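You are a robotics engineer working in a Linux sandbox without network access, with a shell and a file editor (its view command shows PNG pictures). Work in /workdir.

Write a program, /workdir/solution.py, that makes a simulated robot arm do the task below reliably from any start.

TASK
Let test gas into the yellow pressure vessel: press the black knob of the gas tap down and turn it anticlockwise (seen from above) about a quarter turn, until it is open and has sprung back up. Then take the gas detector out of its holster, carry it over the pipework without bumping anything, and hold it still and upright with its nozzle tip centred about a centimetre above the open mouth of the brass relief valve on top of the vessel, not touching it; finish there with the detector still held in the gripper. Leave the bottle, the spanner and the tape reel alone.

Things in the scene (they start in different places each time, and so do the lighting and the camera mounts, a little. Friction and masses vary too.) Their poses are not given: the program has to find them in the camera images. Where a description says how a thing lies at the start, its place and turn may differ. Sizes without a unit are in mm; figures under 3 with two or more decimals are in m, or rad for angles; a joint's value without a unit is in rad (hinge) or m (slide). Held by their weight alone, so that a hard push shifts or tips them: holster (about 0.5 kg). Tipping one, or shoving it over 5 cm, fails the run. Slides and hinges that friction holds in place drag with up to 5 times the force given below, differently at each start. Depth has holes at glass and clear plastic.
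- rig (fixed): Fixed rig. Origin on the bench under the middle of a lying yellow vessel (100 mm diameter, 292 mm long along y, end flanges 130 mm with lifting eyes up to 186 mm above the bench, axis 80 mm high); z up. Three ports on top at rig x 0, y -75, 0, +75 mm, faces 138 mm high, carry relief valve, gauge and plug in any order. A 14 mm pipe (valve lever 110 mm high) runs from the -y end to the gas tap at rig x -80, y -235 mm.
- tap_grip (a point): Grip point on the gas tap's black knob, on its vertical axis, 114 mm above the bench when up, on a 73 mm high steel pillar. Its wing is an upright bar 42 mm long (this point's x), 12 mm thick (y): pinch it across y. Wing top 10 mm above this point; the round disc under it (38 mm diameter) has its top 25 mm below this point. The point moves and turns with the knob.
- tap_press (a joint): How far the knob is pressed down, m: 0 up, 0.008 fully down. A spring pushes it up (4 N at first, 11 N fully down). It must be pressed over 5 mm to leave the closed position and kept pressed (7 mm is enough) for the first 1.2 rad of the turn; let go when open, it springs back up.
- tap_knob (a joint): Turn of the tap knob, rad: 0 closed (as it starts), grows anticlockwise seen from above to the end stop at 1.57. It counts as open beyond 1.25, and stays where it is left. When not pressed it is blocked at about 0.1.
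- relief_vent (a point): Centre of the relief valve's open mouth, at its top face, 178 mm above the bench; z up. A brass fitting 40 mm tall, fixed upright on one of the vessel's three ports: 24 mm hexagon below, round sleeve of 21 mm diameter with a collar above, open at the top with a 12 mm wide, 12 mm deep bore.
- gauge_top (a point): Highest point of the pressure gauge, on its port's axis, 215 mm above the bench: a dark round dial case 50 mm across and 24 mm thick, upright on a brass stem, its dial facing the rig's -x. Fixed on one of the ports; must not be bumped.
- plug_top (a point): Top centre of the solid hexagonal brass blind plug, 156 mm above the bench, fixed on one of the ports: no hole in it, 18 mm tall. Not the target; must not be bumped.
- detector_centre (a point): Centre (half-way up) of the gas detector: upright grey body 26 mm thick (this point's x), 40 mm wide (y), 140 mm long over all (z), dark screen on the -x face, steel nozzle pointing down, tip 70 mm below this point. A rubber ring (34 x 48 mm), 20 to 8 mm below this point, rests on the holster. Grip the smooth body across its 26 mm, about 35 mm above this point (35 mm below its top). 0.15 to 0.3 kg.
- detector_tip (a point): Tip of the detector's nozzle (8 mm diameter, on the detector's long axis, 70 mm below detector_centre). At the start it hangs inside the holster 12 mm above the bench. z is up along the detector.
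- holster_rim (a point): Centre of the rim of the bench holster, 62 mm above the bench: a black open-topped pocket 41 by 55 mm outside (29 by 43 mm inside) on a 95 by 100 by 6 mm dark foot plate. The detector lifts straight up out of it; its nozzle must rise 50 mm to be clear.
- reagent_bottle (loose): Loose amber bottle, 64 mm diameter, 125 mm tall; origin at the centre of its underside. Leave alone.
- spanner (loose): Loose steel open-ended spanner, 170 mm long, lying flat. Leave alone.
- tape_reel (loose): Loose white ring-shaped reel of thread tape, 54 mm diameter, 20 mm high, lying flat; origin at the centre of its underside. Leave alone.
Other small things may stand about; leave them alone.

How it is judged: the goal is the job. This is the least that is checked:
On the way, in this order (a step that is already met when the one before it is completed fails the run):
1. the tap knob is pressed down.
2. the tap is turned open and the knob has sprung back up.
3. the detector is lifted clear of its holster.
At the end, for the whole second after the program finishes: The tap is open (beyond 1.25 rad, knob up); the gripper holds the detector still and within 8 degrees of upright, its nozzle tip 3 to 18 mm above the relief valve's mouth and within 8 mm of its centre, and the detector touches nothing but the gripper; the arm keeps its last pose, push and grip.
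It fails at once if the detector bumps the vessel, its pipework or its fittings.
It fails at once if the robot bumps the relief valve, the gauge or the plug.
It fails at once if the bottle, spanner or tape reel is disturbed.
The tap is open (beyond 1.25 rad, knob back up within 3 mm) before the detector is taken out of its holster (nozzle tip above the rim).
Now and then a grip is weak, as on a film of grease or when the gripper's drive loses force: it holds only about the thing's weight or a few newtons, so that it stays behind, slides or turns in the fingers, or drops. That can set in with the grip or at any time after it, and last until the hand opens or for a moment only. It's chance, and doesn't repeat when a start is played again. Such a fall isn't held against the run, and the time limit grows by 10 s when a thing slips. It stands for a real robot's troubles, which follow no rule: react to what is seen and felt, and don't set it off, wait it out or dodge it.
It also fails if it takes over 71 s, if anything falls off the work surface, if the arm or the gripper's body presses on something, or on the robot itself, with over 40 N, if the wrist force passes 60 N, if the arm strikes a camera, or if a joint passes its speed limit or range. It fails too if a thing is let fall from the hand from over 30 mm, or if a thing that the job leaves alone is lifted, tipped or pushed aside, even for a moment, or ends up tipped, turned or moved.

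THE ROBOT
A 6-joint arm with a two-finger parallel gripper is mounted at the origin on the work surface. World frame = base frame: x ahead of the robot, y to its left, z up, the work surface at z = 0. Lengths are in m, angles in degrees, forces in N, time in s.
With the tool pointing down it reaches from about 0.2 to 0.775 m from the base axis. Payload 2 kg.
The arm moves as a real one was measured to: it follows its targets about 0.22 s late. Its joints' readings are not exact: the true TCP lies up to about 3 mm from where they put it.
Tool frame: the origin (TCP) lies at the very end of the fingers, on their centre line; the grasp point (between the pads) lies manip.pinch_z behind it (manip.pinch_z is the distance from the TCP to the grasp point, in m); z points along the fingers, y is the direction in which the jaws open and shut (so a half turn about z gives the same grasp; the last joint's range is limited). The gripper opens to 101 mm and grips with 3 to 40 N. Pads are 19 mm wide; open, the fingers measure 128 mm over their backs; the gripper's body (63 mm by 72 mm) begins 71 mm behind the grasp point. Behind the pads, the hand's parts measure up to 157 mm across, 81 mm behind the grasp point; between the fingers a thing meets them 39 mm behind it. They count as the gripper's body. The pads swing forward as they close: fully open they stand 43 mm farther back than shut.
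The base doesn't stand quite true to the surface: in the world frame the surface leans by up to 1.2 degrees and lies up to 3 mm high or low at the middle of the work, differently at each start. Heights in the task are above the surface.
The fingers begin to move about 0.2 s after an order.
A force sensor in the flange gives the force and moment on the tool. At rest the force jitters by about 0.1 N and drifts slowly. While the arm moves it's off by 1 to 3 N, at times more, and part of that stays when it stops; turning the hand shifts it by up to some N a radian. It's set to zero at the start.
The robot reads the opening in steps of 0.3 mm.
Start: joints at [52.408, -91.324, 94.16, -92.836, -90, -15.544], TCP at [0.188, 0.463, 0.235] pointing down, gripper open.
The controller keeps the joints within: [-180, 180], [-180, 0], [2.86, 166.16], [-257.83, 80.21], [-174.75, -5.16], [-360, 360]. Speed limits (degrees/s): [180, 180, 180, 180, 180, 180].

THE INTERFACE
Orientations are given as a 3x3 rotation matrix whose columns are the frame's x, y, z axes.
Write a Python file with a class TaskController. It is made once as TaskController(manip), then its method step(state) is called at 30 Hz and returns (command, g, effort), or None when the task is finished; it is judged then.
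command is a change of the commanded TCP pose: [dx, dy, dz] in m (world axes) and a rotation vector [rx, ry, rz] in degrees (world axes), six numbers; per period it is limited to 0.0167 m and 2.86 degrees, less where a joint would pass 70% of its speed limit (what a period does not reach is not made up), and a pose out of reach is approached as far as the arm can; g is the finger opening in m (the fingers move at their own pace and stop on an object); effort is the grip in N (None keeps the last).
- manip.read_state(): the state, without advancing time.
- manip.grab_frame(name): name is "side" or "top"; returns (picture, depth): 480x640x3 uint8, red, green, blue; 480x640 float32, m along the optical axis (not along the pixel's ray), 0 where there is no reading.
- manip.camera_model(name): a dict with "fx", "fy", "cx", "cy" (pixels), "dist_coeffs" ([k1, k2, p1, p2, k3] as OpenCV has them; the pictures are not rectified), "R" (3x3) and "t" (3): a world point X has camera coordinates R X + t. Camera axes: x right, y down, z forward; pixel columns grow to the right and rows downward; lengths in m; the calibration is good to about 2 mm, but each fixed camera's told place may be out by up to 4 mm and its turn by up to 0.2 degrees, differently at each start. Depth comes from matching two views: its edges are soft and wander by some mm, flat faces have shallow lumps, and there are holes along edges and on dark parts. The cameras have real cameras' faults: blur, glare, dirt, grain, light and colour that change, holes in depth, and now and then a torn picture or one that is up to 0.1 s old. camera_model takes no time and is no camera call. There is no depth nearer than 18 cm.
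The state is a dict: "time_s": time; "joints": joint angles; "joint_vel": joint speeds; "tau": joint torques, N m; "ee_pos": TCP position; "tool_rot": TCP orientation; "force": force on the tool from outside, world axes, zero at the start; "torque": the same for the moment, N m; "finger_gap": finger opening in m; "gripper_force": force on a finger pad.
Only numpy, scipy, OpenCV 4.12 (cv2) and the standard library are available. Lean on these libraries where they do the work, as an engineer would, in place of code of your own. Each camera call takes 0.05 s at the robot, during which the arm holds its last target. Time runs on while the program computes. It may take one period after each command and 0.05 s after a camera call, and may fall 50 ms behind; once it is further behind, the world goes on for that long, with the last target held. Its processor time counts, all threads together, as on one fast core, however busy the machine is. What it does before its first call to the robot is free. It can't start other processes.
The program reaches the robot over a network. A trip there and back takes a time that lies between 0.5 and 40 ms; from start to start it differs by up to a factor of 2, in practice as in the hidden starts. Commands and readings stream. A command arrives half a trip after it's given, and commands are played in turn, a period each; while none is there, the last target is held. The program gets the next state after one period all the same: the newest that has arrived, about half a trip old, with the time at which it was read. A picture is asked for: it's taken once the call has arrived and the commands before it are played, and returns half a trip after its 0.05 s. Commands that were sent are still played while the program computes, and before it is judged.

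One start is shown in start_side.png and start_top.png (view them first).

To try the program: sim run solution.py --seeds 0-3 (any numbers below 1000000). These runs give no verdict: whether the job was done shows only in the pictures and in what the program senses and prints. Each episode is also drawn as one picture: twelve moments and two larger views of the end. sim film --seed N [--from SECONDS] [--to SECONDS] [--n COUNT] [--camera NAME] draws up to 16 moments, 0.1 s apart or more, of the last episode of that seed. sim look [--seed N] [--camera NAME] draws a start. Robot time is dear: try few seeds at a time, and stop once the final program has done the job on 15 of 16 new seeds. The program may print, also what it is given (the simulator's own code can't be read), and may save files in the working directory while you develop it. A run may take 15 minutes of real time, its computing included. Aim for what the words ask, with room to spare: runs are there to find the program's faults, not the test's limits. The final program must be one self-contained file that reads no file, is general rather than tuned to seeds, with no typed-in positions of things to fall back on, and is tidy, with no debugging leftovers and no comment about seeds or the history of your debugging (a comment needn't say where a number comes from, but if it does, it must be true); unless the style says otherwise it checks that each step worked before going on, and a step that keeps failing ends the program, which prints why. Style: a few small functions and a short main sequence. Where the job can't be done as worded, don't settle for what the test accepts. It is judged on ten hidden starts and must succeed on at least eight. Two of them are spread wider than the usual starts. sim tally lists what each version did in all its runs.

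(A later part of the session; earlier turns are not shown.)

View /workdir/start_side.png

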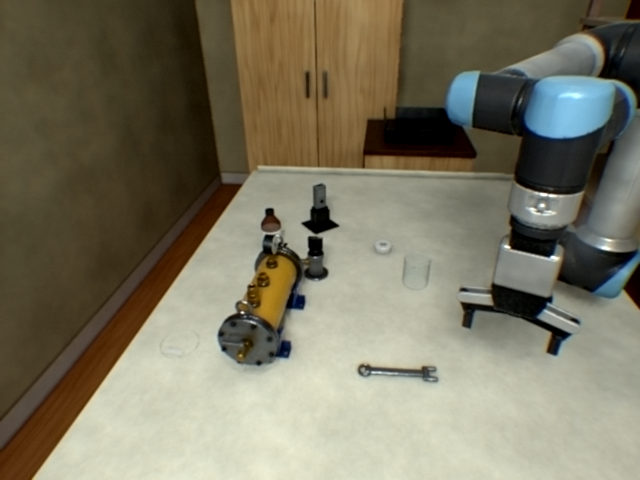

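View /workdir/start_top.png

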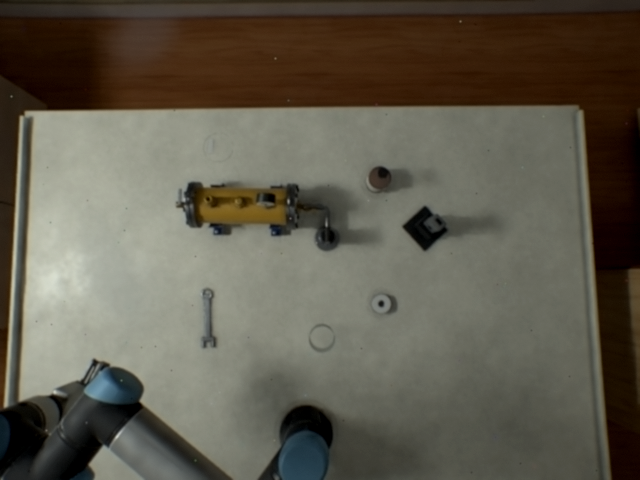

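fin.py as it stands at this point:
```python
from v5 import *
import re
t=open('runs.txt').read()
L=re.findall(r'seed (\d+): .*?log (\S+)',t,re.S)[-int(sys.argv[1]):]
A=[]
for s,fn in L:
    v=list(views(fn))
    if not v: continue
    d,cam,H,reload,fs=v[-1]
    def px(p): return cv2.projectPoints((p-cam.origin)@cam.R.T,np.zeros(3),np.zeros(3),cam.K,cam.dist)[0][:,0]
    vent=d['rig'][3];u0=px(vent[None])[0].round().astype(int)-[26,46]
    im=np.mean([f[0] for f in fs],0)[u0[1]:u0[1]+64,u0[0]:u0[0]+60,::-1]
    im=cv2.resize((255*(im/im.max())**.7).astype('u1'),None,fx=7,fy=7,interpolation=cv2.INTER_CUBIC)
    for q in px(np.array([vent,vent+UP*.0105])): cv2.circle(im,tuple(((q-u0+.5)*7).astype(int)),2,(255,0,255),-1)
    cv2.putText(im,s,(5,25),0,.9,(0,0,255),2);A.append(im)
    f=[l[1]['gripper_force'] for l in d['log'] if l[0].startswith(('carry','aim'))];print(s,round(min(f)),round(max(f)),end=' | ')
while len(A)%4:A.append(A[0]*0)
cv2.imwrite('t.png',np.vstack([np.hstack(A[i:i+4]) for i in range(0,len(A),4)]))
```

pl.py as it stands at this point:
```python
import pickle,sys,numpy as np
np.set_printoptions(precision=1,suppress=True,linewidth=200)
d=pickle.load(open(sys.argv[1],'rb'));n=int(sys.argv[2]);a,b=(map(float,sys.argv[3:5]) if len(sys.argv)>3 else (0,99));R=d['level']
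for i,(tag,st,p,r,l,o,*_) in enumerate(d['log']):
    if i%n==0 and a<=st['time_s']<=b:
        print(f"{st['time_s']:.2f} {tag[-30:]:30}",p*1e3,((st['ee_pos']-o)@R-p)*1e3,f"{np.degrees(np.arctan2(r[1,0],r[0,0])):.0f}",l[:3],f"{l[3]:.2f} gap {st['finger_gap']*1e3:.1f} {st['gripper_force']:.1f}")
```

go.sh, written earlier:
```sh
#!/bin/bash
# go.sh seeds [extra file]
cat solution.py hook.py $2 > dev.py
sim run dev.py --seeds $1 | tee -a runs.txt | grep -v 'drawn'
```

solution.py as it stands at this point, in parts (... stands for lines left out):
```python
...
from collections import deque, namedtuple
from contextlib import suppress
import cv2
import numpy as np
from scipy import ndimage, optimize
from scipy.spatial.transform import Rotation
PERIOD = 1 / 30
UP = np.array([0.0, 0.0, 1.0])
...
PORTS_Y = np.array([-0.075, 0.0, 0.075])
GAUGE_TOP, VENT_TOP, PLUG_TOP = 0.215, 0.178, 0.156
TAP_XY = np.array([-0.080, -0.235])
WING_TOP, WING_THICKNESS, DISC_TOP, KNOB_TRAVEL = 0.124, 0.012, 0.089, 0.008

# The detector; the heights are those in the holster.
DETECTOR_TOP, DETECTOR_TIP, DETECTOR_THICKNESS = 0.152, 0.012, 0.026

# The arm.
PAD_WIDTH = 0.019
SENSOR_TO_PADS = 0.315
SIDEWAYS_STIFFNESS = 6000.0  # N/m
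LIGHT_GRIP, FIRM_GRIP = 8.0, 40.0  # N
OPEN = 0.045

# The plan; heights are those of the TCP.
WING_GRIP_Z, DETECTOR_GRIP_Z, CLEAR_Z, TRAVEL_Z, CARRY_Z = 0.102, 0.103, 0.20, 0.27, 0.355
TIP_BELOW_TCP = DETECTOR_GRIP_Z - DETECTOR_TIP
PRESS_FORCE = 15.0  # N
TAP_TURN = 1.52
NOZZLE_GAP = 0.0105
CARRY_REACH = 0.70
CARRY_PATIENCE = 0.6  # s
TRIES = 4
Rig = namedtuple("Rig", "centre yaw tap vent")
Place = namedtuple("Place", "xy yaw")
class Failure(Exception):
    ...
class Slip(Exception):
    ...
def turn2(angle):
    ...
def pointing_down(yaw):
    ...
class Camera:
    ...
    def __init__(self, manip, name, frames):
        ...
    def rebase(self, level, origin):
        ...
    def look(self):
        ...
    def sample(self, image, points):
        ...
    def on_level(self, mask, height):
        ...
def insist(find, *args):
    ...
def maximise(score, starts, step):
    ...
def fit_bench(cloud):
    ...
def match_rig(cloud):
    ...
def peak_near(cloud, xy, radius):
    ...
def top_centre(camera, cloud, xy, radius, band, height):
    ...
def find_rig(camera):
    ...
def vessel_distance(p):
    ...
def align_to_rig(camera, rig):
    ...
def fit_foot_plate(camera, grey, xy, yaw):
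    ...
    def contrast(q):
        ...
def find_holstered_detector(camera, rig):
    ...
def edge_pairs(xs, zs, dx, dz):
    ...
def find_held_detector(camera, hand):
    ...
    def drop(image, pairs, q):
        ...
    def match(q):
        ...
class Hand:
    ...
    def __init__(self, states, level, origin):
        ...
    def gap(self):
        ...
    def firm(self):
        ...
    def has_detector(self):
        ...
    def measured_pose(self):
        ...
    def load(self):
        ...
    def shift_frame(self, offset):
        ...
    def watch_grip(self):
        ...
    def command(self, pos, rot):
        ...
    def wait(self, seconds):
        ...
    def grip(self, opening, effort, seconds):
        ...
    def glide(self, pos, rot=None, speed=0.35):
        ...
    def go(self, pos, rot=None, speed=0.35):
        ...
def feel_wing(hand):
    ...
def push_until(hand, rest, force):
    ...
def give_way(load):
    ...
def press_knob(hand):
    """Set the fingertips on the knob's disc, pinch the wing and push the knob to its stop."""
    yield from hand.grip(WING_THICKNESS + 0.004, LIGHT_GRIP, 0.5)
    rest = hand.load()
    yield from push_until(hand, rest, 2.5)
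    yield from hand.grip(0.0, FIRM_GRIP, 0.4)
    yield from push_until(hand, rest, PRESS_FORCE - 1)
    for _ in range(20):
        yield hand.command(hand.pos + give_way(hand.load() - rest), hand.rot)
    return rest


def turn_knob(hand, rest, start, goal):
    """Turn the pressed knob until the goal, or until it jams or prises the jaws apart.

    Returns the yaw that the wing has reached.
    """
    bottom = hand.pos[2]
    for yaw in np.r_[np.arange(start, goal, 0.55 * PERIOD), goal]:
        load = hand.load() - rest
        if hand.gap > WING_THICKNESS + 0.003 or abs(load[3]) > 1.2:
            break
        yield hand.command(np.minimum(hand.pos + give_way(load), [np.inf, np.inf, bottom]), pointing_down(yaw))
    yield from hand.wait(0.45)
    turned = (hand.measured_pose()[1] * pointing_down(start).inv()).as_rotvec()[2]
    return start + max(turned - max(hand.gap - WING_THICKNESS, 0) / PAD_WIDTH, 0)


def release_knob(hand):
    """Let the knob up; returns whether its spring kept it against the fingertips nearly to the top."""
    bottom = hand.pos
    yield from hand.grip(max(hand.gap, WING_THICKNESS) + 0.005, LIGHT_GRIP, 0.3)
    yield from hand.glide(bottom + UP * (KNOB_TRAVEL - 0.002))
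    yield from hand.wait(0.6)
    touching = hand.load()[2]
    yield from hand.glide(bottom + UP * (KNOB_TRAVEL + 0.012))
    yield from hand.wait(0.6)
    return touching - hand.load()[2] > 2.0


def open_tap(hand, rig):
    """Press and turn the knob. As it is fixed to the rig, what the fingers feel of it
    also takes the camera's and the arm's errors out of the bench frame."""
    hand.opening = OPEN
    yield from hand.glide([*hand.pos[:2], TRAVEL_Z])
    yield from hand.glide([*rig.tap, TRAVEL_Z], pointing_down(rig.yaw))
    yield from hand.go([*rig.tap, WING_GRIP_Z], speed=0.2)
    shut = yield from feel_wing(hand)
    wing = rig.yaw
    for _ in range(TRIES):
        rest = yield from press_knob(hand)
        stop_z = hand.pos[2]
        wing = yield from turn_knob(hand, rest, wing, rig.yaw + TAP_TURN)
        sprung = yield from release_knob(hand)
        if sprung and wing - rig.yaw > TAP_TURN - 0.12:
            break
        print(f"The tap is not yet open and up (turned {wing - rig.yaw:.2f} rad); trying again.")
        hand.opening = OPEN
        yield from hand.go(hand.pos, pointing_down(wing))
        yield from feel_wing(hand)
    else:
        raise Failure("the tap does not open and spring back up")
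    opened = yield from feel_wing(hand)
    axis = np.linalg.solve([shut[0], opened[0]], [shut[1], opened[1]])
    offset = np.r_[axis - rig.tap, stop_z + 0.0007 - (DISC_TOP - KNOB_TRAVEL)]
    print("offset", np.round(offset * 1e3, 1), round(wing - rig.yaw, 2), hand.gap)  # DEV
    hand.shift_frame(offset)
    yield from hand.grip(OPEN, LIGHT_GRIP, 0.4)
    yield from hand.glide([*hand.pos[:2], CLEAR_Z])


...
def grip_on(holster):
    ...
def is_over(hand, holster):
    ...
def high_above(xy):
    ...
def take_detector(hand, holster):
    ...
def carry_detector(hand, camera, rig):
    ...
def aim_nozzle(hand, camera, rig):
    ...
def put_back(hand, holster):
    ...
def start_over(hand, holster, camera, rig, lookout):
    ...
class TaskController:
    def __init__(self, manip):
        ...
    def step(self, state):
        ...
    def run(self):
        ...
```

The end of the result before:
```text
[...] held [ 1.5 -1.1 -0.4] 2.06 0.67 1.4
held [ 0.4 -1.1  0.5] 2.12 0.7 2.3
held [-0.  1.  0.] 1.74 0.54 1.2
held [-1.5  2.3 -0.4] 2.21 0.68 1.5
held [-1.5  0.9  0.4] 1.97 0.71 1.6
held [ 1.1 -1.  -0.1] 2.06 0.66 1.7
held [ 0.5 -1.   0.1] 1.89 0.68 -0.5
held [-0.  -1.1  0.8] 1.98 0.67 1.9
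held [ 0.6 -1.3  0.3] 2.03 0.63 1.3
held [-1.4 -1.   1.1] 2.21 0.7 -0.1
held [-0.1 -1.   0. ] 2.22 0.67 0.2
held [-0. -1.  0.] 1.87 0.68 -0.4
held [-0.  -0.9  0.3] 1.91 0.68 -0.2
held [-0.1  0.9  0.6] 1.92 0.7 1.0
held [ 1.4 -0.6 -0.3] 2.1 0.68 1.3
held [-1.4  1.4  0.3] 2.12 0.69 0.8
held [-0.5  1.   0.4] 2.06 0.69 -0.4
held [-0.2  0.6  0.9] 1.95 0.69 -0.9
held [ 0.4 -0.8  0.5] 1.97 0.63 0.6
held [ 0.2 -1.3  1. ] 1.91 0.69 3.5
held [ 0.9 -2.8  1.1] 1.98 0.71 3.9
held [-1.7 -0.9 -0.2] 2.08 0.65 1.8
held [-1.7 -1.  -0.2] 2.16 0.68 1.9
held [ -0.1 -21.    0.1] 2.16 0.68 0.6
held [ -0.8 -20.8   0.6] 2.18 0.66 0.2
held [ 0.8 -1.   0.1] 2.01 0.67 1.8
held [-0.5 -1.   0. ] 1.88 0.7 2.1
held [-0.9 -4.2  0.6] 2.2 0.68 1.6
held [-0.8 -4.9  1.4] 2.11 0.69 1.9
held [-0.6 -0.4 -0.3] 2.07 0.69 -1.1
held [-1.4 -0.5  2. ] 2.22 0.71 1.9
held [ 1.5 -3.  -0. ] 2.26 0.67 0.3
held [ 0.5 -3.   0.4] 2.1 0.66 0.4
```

```bash
cd /workdir; cat > i_tilt.py <<'E'
_g = grip_on
def grip_on(h): return _g(h) * Rotation.from_euler('y', 0.2)
E
cat > i_tap.py <<'E'
_S = dict(n=0)
def inject(c, st, names, h):
    if 'turn_knob' in names: _S['n'] += 1
    return (c[0], 0.019, c[2]) if 'turn_knob' in names and _S['n'] > 25 and not _S.get('d') else (_S.update(d=_S['n'] > 25) or c)
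E
cat > i_low.py <<'E'
_S = dict(n=0)
def inject(c, st, names, h):
    if 'aim_nozzle' in names: _S['n'] += 1
    return (c[0], 0.0263, 3.0) if 15 <= _S['n'] < 17 else c
E
./go.sh 21 i_tilt.py; ./go.sh 22 i_tap.py; ./go.sh 23 i_low.py; ./go.sh 24 i_slideweak.py; python3 fin.py 4
```

View /workdir/t.png

```text
seed 21: ran (30.97 s, 0.56 s of it while the program computed)
  peaks (forces smoothed over 0.04 s; joint_speed as a share of its limit): {'wrist_N': 25.16, 'joint_speed': 0.32}
  printed:
    offset [-3.3 -2.9 -1.7] 1.52 0.011544
    held [ -0.5   1.8 -11.4] 2.17 0.68 -0.2
      err [18.   4.3 79.1]
    held [-0.4  1.6  0.3] 2.13 0.66 0.2
      err [-0.8 -0.2 -0. ]
    The tap is open and the nozzle is over the relief valve.
    log data/r_19423691832.pkl
1 run
seed 22: ran (26.48 s, 0.28 s of it while the program computed)
  peaks (forces smoothed over 0.04 s; joint_speed as a share of its limit): {'wrist_N': 21.21, 'joint_speed': 0.3}
  printed:
    The tap is not yet open and up (turned 0.21 rad); trying again.
    Stopped: the fingers do not centre on the tap's wing.
    log data/r_19505758496.pkl
    WEAK (15.2, 'open_', 7) (15.4, 'open_', 5) (15.7, 'open_', 5) 15
1 run
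seed 23: ran (34.78 s, 0.95 s of it while the program computed)
  peaks (forces smoothed over 0.04 s; joint_speed as a share of its limit): {'wrist_N': 25.8, 'joint_speed': 0.31}
  printed:
    offset [ 0.4  4.5 -0.7] 1.52 0.011544
    held [0. 0. 0.] 1.95 0.64 -0.2
      err [ 0.   0.  75.5]
    held [-0.5 -9.  -0. ] 1.93 0.62 -0.7
      err [ 0.5  0.1 66.5]
    held [-0.9 -9.  -0. ] 2.02 0.69 -1.1
      err [ 0.4  0.1 -0. ]
    The tap is open and the nozzle is over the relief valve.
    log data/r_19610850325.pkl
    WEAK (30.1, 'aim_n', 1) (30.3, 'aim_n', 17) (30.4, 'aim_n', 3) 5
1 run
seed 24: ran (51.99 s, 0.33 s of it while the program computed)
  peaks (forces smoothed over 0.04 s; joint_speed as a share of its limit): {'wrist_N': 25.08, 'joint_speed': 0.47}
  printed:
    offset [ 3.9 -1.9 -3.4] 1.52 0.011856
    Starting over with the detector: the grip has gone weak.
    held [-2.  -0.7  0. ] 2.25 0.7 1.5
      err [ 2.   0.3 74.8]
    held [-2. -1. -0.] 2.18 0.67 2.1
      err [ 0.   0.  -0.3]
    The tap is open and the nozzle is over the relief valve.
    log data/r_19791938087.pkl
    WEAK (25.7, 'carry', 0) (28.8, 'start', 4) (31.8, 'start', 3) 181
1 run
21 35 36 | 23 1 46 | 24 0 36 |
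```

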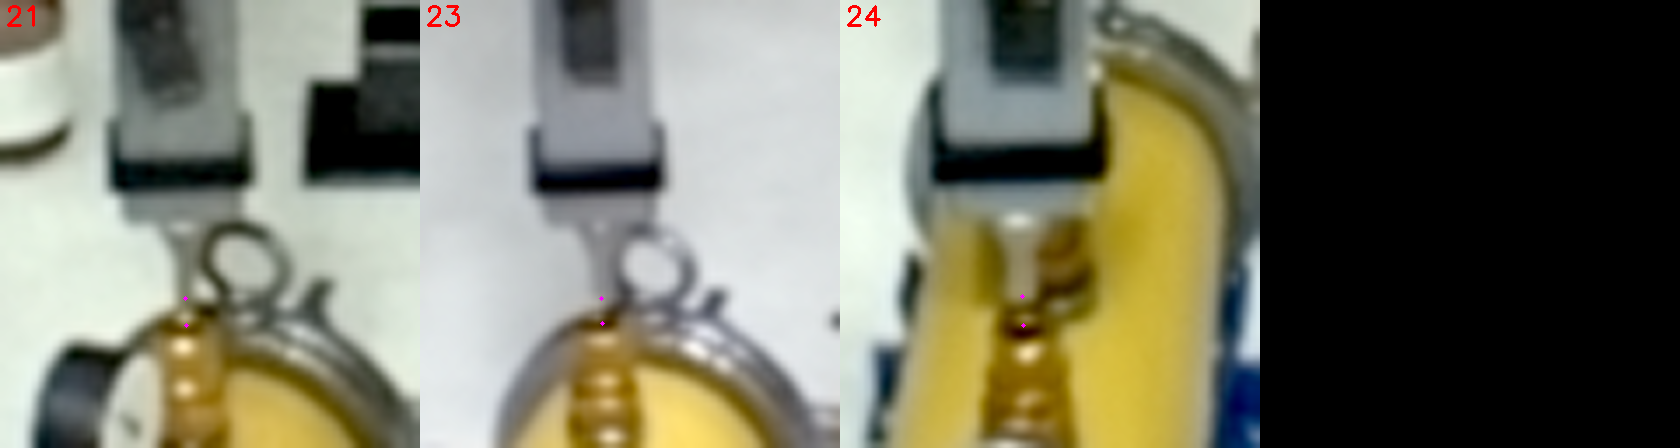

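```bash
cd /workdir; python3 pl.py data/r_19505758496.pkl 8 14.3 26
```

```text
14.50 open_tap/turn_knob             [ 637.3 -108.2   71. ] [ 1.  -0.5  1.5] 19 [ 2.  -0.4 12.5] -0.21 gap 11.2 38.2
14.77 open_tap/turn_knob             [ 637.5 -108.4   70.9] [ 0.9 -0.7  1.7] 27 [ 2.5 -3.5 12.1] -0.24 gap 11.2 37.7
15.03 open_tap/turn_knob             [ 637.7 -108.8   70.8] [ 1.  -0.9  1.8] 35 [ 2.9 -5.8 12.2] -0.25 gap 11.2 37.5
15.30 open_tap/turn_knob/wait        [ 637.9 -109.1   70.7] [ 0.6 -0.4  1.3] 41 [ 1.1 -1.9  9.7] -0.05 gap 18.7 4.8
15.57 open_tap/turn_knob/wait        [ 637.9 -109.1   70.7] [ 0.8 -0.3  1.2] 41 [1.8 0.1 9.9] -0.11 gap 19.0 4.9
15.83 pen_tap/release_knob/grip/wait [ 637.9 -109.1   70.7] [ 0.9 -0.3  1.2] 41 [ 1.9  0.3 10.1] -0.11 gap 19.0 4.9
16.10 open_tap/release_knob/glide    [ 637.9 -109.1   74.4] [ 0.8 -0.4 -2.5] 41 [ 1.9 -0.7  9.4] 0.01 gap 23.7 4.6
16.37 open_tap/release_knob/wait     [ 637.9 -109.1   76.7] [ 0.3 -0.1 -1.7] 41 [ 0.8 -0.2  2.9] 0.00 gap 24.0 0.0
16.63 open_tap/release_knob/wait     [ 637.9 -109.1   76.7] [ 0.  -0.  -0.2] 41 [ 0.   0.1 -0. ] 0.02 gap 24.0 0.0
16.90 open_tap/release_knob/glide    [ 637.9 -109.1   81. ] [-0.   0.  -4.4] 41 [ 0.   0.1 -0.2] 0.02 gap 24.0 0.0
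17.17 open_tap/release_knob/wait     [ 637.9 -109.1   90.7] [-0.   0.  -7.6] 41 [ 0.   0.1 -0.1] 0.02 gap 24.0 0.0
17.43 open_tap/release_knob/wait     [ 637.9 -109.1   90.7] [ 0.  -0.  -0.9] 41 [ 0.   0.  -0.2] 0.02 gap 24.0 0.0
17.70 open_tap/go/glide              [ 637.9 -109.1   90.7] [-0.  -0.  -0.1] 40 [ 0.   0.  -0.3] 0.02 gap 24.0 0.0
17.97 open_tap/go/glide              [ 637.9 -109.1   90.7] [-0.  0. -0.] 25 [-0.   0.1 -0.1] 0.03 gap 29.0 0.0
18.23 open_tap/go/wait               [ 637.9 -109.1   90.7] [-0. -0. -0.] 19 [ 0.   0.1 -0.2] 0.02 gap 44.9 0.0
18.50 open_tap/go/wait               [ 637.9 -109.1   90.7] [0. 0. 0.] 19 [ 0.   0.1 -0.1] 0.02 gap 44.9 0.0
18.77 open_tap/feel_wing/grip/wait   [ 637.9 -109.1   90.7] [-0. -0. -0.] 19 [ 0.   0.1 -0.4] 0.02 gap 44.9 0.0
19.03 open_tap/feel_wing/grip/wait   [ 637.9 -109.1   90.7] [-0. -0. -0.] 19 [ 0.   0.1 -0.5] 0.02 gap 39.9 0.0
19.30 open_tap/feel_wing/grip/wait   [ 637.9 -109.1   90.7] [ 0.4 -1.   0.5] 19 [ 1.9 -7.4  2.4] 0.20 gap 15.3 10.3
19.57 open_tap/feel_wing/glide       [ 637.9 -109.3   90.7] [ 0.3 -0.9  0.5] 19 [ 1.9 -6.2  1.7] 0.20 gap 15.3 10.3
19.83 open_tap/feel_wing/wait        [ 638.8 -111.7   90.7] [-0.4  1.1  0.5] 19 [ 0.3 -3.7  3.2] 0.20 gap 15.3 10.4
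20.10 open_tap/feel_wing/wait        [ 638.8 -111.7   90.7] [-0.   0.6  0.5] 19 [-3.1  3.2  6.2] 0.22 gap 15.3 10.6
20.37 open_tap/feel_wing/glide       [ 638.3 -110.3   90.7] [ 0.5 -0.9  0.4] 19 [-3.6  4.1  6.3] 0.21 gap 15.3 10.6
20.63 open_tap/feel_wing/wait        [ 638.  -109.5   90.7] [ 0.5 -1.1  0.5] 19 [-1.3 -1.   4.6] 0.20 gap 15.3 10.4
20.90 open_tap/feel_wing/wait        [ 638.  -109.5   90.7] [ 0.3 -0.8  0.5] 19 [ 0.8 -4.4  2.8] 0.20 gap 15.3 10.3
21.17 open_tap/feel_wing/glide       [ 638.7 -111.6   90.7] [-0.4  1.1  0.5] 19 [ 0.7 -4.1  3. ] 0.20 gap 15.3 10.4
21.43 open_tap/feel_wing/wait        [ 638.7 -111.6   90.7] [-0.1  0.6  0.5] 19 [-2.8  2.6  6.4] 0.21 gap 15.3 10.6
21.70 open_tap/feel_wing/glide       [ 638.6 -111.2   90.7] [0.1 0.  0.5] 19 [-3.4  3.9  6.8] 0.21 gap 15.3 10.6
21.97 open_tap/feel_wing/wait        [ 638.  -109.5   90.7] [ 0.5 -1.2  0.5] 19 [-2.2  1.   5.9] 0.20 gap 15.3 10.4
22.23 open_tap/feel_wing/wait        [ 638.  -109.5   90.7] [ 0.3 -0.9  0.5] 19 [ 0.7 -4.1  3.3] 0.20 gap 15.3 10.3
22.50 open_tap/feel_wing/glide       [ 638.6 -111.2   90.7] [-0.3  0.9  0.5] 19 [ 1.1 -4.6  2.9] 0.20 gap 15.3 10.3
22.77 open_tap/feel_wing/wait        [ 638.7 -111.6   90.7] [-0.1  0.7  0.5] 19 [-2.2  1.4  5.9] 0.20 gap 15.3 10.5
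23.03 open_tap/feel_wing/wait        [ 638.7 -111.6   90.7] [-0.   0.5  0.4] 19 [-3.4  3.8  6.8] 0.20 gap 15.3 10.6
23.30 open_tap/feel_wing/wait        [ 638.  -109.5   90.7] [ 0.7 -1.4  0.5] 19 [-3.   2.9  6.6] 0.21 gap 15.3 10.5
23.57 open_tap/feel_wing/wait        [ 638.  -109.5   90.7] [ 0.4 -0.9  0.5] 19 [ 0.4 -3.6  3.6] 0.20 gap 15.3 10.3
23.83 open_tap/feel_wing/glide       [ 638.3 -110.3   90.7] [ 0.  -0.   0.5] 19 [ 1.1 -4.7  3. ] 0.20 gap 15.3 10.3
24.10 open_tap/feel_wing/wait        [ 638.7 -111.6   90.7] [-0.2  0.8  0.5] 19 [-1.4 -0.4  5.6] 0.21 gap 15.3 10.5
24.37 open_tap/feel_wing/wait        [ 638.7 -111.6   90.7] [-0.   0.5  0.4] 19 [-3.3  3.6  6.7] 0.22 gap 15.3 10.6
24.63 open_tap/feel_wing/glide       [ 638.  -109.6   90.7] [ 0.7 -1.5  0.4] 19 [-3.4  3.8  6.9] 0.21 gap 15.3 10.6
24.90 open_tap/feel_wing/wait        [ 638.  -109.5   90.7] [ 0.4 -1.   0.5] 19 [-0.2 -2.6  4.3] 0.21 gap 15.3 10.3
25.17                                [ 638.  -109.5   90.7] [ 0.3 -0.9  0.5] 19 [ 1.  -4.6  3.2] 0.21 gap 15.3 10.3
```

```bash
cd /workdir; python3 - <<'E'
s=open('solution.py').read()
def between(a,b,new):
    global s
    i=s.index(a);j=s.index(b,i) if b else len(s);s=s[:i]+new+s[j:]
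def rep(a,b):
    global s
    assert s.count(a)==1,a;s=s.replace(a,b)
between('def turn_knob','def release_knob','''def turn_knob(hand, rest, goal):
    """Turn the pressed knob to the goal yaw; returns False if it jams or prises the jaws apart."""
    bottom = hand.pos[2]
    start = goal + (hand.rot * pointing_down(goal).inv()).as_rotvec()[2]
    for yaw in np.r_[np.arange(start, goal, 0.55 * PERIOD), np.full(14, goal)]:
        load = hand.load() - rest
        if hand.gap > WING_THICKNESS + 0.002 or abs(load[3]) > 1.2:
            return False
        yield hand.command(np.minimum(hand.pos + give_way(load), [np.inf, np.inf, bottom]), pointing_down(yaw))
    return True


def regrip_knob(hand, rest, stop_z):
    """Open the jaws over the disc, turn back a little, and pinch and press the knob afresh."""
    hand.opening = 0.028
    yield from hand.glide([*hand.pos[:2], stop_z], Rotation.from_rotvec(-0.12 * UP) * hand.rot, speed=0.03)
    yield from hand.wait(0.5)
    yield from hand.grip(0.0, FIRM_GRIP, 0.7)
    yield from push_until(hand, rest, PRESS_FORCE - 1)


''')
rep('max(hand.gap, WING_THICKNESS) + 0.005','WING_THICKNESS + 0.005')
between('    wing = rig.yaw\n','    else:\n        raise Failure("the tap does not','''    rest = yield from press_knob(hand)
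    stop_z = hand.pos[2]
    for _ in range(TRIES):
        if (yield from turn_knob(hand, rest, rig.yaw + TAP_TURN)) and (yield from release_knob(hand)):
            break
        print("The tap is not yet open and up; gripping it afresh.")
        yield from regrip_knob(hand, rest, stop_z)
''')
rep('PAD_WIDTH = 0.019\n','')
rep(', round(wing - rig.yaw, 2), hand.gap)',')')
rep('''push the knob to its stop."""''','''push the knob to its stop.

    Returns the load that was read before touching it.
    """''')
open('solution.py','w').write(s)
E
cat > i_tap.py <<'E'
_S = dict(n=0)
def inject(c, st, names, h):
    if 'regrip_knob' in names: _S['d'] = 1
    if 'turn_knob' in names: _S['n'] += 1
    return (c[0], 0.019, c[2]) if _S['n'] > 25 and not _S.get('d') else c
_r = release_knob
def release_knob(h):
    ok = yield from _r(h)
    _S['r'] = _S.get('r', 0) + 1
    return ok and _S['r'] > 1
E
./go.sh 22 i_tap.py; python3 pl.py $(ls -t data/r_* | head -1) 8 14 29
```

```text
seed 22: ran (40.74 s, 0.38 s of it while the program computed)
  peaks (forces smoothed over 0.04 s; joint_speed as a share of its limit): {'wrist_N': 21.09, 'joint_speed': 0.28}
  printed:
    The tap is not yet open and up; gripping it afresh.
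    The tap is not yet open and up; gripping it afresh.
    offset [ 5.2  4.  -9.3]
    held [-1.9  2.  -0.1] 2.13 0.7 -2.7
      err [ 0.3  0.4 77.5]
    held [-1.6  2.1 -0.3] 2.16 0.66 -1.6
      err [0. 0. 0.]
    The tap is open and the nozzle is over the relief valve.
    log data/r_19980292040.pkl
    WEAK (15.1, 'open_', 7) (15.1, 'open_', 7) (15.1, 'open_', 7) 1
1 run
14.17 open_tap/turn_knob             [ 636.1 -108.4   71. ] [ 1.1 -0.3  1.5] 11 [ 0.6  1.4 13.8] 0.21 gap 11.2 37.9
14.43 open_tap/turn_knob             [ 636.2 -108.4   70.9] [ 1.  -0.6  1.6] 19 [ 2.  -1.2 12.1] -0.22 gap 11.2 36.8
14.70 open_tap/turn_knob             [ 636.4 -108.6   70.8] [ 0.9 -0.9  1.7] 28 [ 2.9 -4.9 11.4] -0.26 gap 11.2 36.2
14.97 open_tap/turn_knob             [ 636.7 -109.2   70.7] [ 0.9 -1.1  1.8] 36 [ 3.6 -7.7 11.4] -0.28 gap 11.2 35.8
15.23 open_tap/regrip_knob/glide     [ 636.8 -109.5   70.9] [ 0.6 -0.3  1. ] 36 [ 1.1 -1.9  9.6] -0.09 gap 19.0 4.9
15.50 open_tap/regrip_knob/wait      [ 636.8 -109.5   71. ] [ 0.7 -0.4  0.9] 33 [ 1. -1.  9.] 0.08 gap 27.8 4.3
15.77 open_tap/regrip_knob/wait      [ 636.8 -109.5   71. ] [ 0.5 -0.4  0.9] 33 [-0.2 -1.   8.8] 0.16 gap 28.1 4.3
16.03 open_tap/regrip_knob/grip/wait [ 636.8 -109.5   71. ] [ 0.5 -0.4  1. ] 33 [-0.4 -1.   8.8] 0.17 gap 28.1 4.3
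16.30 open_tap/regrip_knob/grip/wait [ 636.8 -109.5   71. ] [ 1.1 -1.1  1.5] 33 [ 3.5 -5.1 10.1] -0.26 gap 11.2 35.9
16.57 pen_tap/regrip_knob/push_until [ 636.8 -109.5   70.9] [ 1.1 -1.1  1.6] 33 [ 3.8 -5.  10.2] -0.25 gap 11.2 35.9
16.83 pen_tap/regrip_knob/push_until [ 636.8 -109.5   70.1] [ 1.2 -1.1  2.3] 33 [ 2.8 -4.7 12.5] -0.25 gap 11.2 36.3
17.10 open_tap/turn_knob             [ 636.8 -109.7   69.9] [ 1.2 -0.9  2.4] 39 [-0.5 -3.8 19.1] -0.25 gap 11.2 37.4
17.37 open_tap/turn_knob             [ 636.8 -110.1   69.9] [ 1.4 -1.   2.4] 47 [ 0.9 -4.6 19.6] -0.26 gap 11.2 37.5
17.63 open_tap/turn_knob             [ 637.1 -110.5   69.9] [ 1.5 -1.   2.4] 56 [ 5.  -6.2 17. ] -0.28 gap 11.2 37.7
17.90 open_tap/turn_knob             [ 637.6 -111.1   69.9] [ 1.5 -1.   2.4] 64 [ 8.  -6.8 15.9] -0.29 gap 11.2 37.7
18.17 open_tap/turn_knob             [ 638.3 -111.6   69.9] [ 1.4 -1.   2.5] 72 [ 9.3 -6.6 14.7] -0.30 gap 11.2 37.6
18.43 open_tap/turn_knob             [ 639.1 -112.1   69.9] [ 1.4 -0.9  2.5] 81 [ 9.7 -5.6 14.9] -0.31 gap 11.2 37.6
18.70 open_tap/turn_knob             [ 639.9 -112.5   69.9] [ 1.4 -0.8  2.4] 89 [ 9.9 -4.4 15.3] -0.30 gap 11.2 37.6
18.97 open_tap/turn_knob             [ 640.7 -112.8   69.9] [ 1.4 -0.7  2.5] 94 [10.2 -3.1 15.3] -0.29 gap 11.2 37.6
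19.23 open_tap/turn_knob             [ 641.4 -113.    69.9] [ 1.3 -0.5  2.4] 94 [ 7.3 -1.5 17.5] -0.27 gap 11.2 37.8
19.50 se_knob/release_knob/grip/wait [ 641.5 -113.    69.9] [ 1.4 -0.5  2.2] 94 [ 3.7 -0.4 17.7] -0.15 gap 12.5 15.4
19.77 elease_knob/release_knob/glide [ 641.5 -113.    74.8] [ 1.3 -0.4 -3. ] 94 [ 3.7 -0.1 13.6] -0.01 gap 16.5 6.3
20.03 release_knob/release_knob/wait [ 641.5 -113.    75.9] [ 1.  -0.3 -0.6] 94 [ 4.5 -1.   7.2] -0.00 gap 16.8 3.4
20.30 release_knob/release_knob/wait [ 641.5 -113.    75.9] [ 1.  -0.4  0.8] 94 [ 5.1 -1.3  5.5] -0.01 gap 17.2 2.8
20.57 elease_knob/release_knob/glide [ 641.5 -113.    82.9] [ 1.  -0.4 -6. ] 94 [ 5.4 -1.4  5.3] -0.01 gap 17.2 2.7
20.83 release_knob/release_knob/wait [ 641.5 -113.    89.9] [ 0. -0. -6.] 94 [ 0.1 -0.  -0.5] 0.01 gap 16.8 0.0
21.10 release_knob/release_knob/wait [ 641.5 -113.    89.9] [ 0.  -0.  -0.7] 94 [ 0.1 -0.  -0.3] 0.01 gap 16.8 0.0
21.37 open_tap/regrip_knob/glide     [ 641.5 -113.    89.7] [-0.  -0.   0.1] 94 [ 0.1 -0.   0.2] 0.01 gap 16.8 0.0
21.63 open_tap/regrip_knob/glide     [ 641.5 -113.    85.2] [-0.  -0.   4.1] 92 [0.1 0.  0.2] -0.00 gap 26.2 0.0
21.90 open_tap/regrip_knob/glide     [ 641.5 -113.    77.5] [-0.  -0.   7.2] 89 [0.1 0.  0.3] 0.00 gap 28.1 0.0
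22.17 open_tap/regrip_knob/glide     [ 641.5 -113.    71.8] [ 0.  -0.1  5.9] 87 [-0.7 -0.   2.6] 0.03 gap 28.1 1.8
22.43 open_tap/regrip_knob/wait      [ 641.5 -113.    71. ] [ 0.1 -0.3  2. ] 87 [-3.2 -1.   7.6] 0.11 gap 28.1 3.9
22.70 open_tap/regrip_knob/wait      [ 641.5 -113.    71. ] [ 0.1 -0.4  0.9] 87 [-4.  -1.3  9. ] 0.13 gap 28.1 4.3
22.97 open_tap/regrip_knob/grip/wait [ 641.5 -113.    71. ] [ 0.1 -0.4  0.8] 87 [-4.1 -1.3  9.3] 0.14 gap 28.1 4.4
23.23 open_tap/regrip_knob/grip/wait [ 641.5 -113.    71. ] [ 1.2 -0.4  1.6] 87 [ 5.8 -0.6  9.9] 0.17 gap 11.5 33.8
23.50 open_tap/regrip_knob/grip/wait [ 641.5 -113.    71. ] [ 1.2 -0.4  1.5] 87 [ 4.5 -0.8 10.8] 0.24 gap 11.5 33.8
23.77 pen_tap/regrip_knob/push_until [ 641.5 -113.    70.2] [ 1.3 -0.4  2.2] 87 [ 3.9 -0.6 12.3] 0.24 gap 11.5 34.3
24.03 open_tap/turn_knob             [ 641.6 -113.1   70. ] [ 1.3 -0.4  2.3] 92 [ 0.9  0.4 18.7] 0.22 gap 11.5 34.4
24.30 open_tap/turn_knob             [ 641.7 -113.    70. ] [ 1.4 -0.5  2.3] 94 [ 1.4  1.1 19.5] -0.25 gap 11.2 35.5
24.57 se_knob/release_knob/grip/wait [ 641.8 -112.9   70. ] [ 1.4 -0.5  2.3] 94 [ 2.3  1.1 19.6] -0.25 gap 11.2 35.5
24.83 se_knob/release_knob/grip/wait [ 641.8 -112.9   70. ] [ 1.3 -0.3  1.9] 94 [ 3.1  0.7 14.3] -0.05 gap 15.9 5.5
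25.10 release_knob/release_knob/wait [ 641.8 -112.9   76. ] [ 1.1 -0.3 -3.5] 94 [ 4.2 -0.2  9.9] -0.01 gap 16.8 4.6
25.37 release_knob/release_knob/wait [ 641.8 -112.9   76. ] [ 1.  -0.3  0.3] 94 [ 4.7 -0.7  6.5] -0.01 gap 16.8 3.0
25.63 release_knob/release_knob/wait [ 641.8 -112.9   76. ] [ 1.  -0.3  0.9] 94 [ 5.3 -0.9  5.5] -0.02 gap 17.2 2.7
25.90 elease_knob/release_knob/glide [ 641.8 -112.9   89.5] [  0.9  -0.3 -11.5] 94 [ 5.1 -0.9  4.8] -0.02 gap 17.2 2.3
26.17 release_knob/release_knob/wait [ 641.8 -112.9   90. ] [ 0.1 -0.  -2.8] 94 [ 0.1 -0.   0.2] 0.01 gap 16.8 0.0
26.43 release_knob/release_knob/wait [ 641.8 -112.9   90. ] [ 0.  -0.  -0.3] 94 [ 0.1 -0.  -0.2] 0.01 gap 16.8 0.0
26.70 open_tap/feel_wing/grip/wait   [ 641.8 -112.9   90. ] [-0.  -0.  -0.1] 94 [ 0.1 -0.  -0.1] 0.01 gap 16.8 0.0
26.97 open_tap/feel_wing/grip/wait   [ 641.8 -112.9   90. ] [0.9 0.  0.4] 94 [ 8.4  0.3 -0.5] 0.02 gap 11.5 12.5
27.23 open_tap/feel_wing/glide       [ 642.3 -112.9   90. ] [0.4 0.  0.4] 94 [ 8.4  0.3 -0.5] 0.02 gap 11.5 12.5
27.50 open_tap/feel_wing/wait        [ 643.2 -112.8   90. ] [-0.1 -0.   0.4] 94 [3.8 0.4 1.9] 0.03 gap 11.5 12.5
27.77 open_tap/feel_wing/wait        [ 643.2 -112.8   90. ] [ 0.  -0.   0.3] 94 [-0.2  0.3  2.9] 0.04 gap 11.5 12.4
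28.03 open_tap/grip/wait             [ 638.  -116.8   99.3] [ 0.1 -0.   0.3] 94 [-0.6  0.3  2.9] 0.04 gap 11.5 12.4
28.30 open_tap/glide                 [ 638.  -116.8  101.8] [-0.   0.  -2.5] 94 [0.  0.  0.4] 0.01 gap 37.8 0.0
28.57 open_tap/glide                 [ 638.  -116.8  149.6] [ -0.2   0.1 -42.9] 94 [ 0.1  0.  -0.7] 0.01 gap 44.9 0.0
28.83 open_tap/glide                 [ 638.  -116.8  197.5] [  0.6  -0.2 -46.2] 94 [ 0.1 -0.  -0.8] 0.01 gap 44.9 0.0
```

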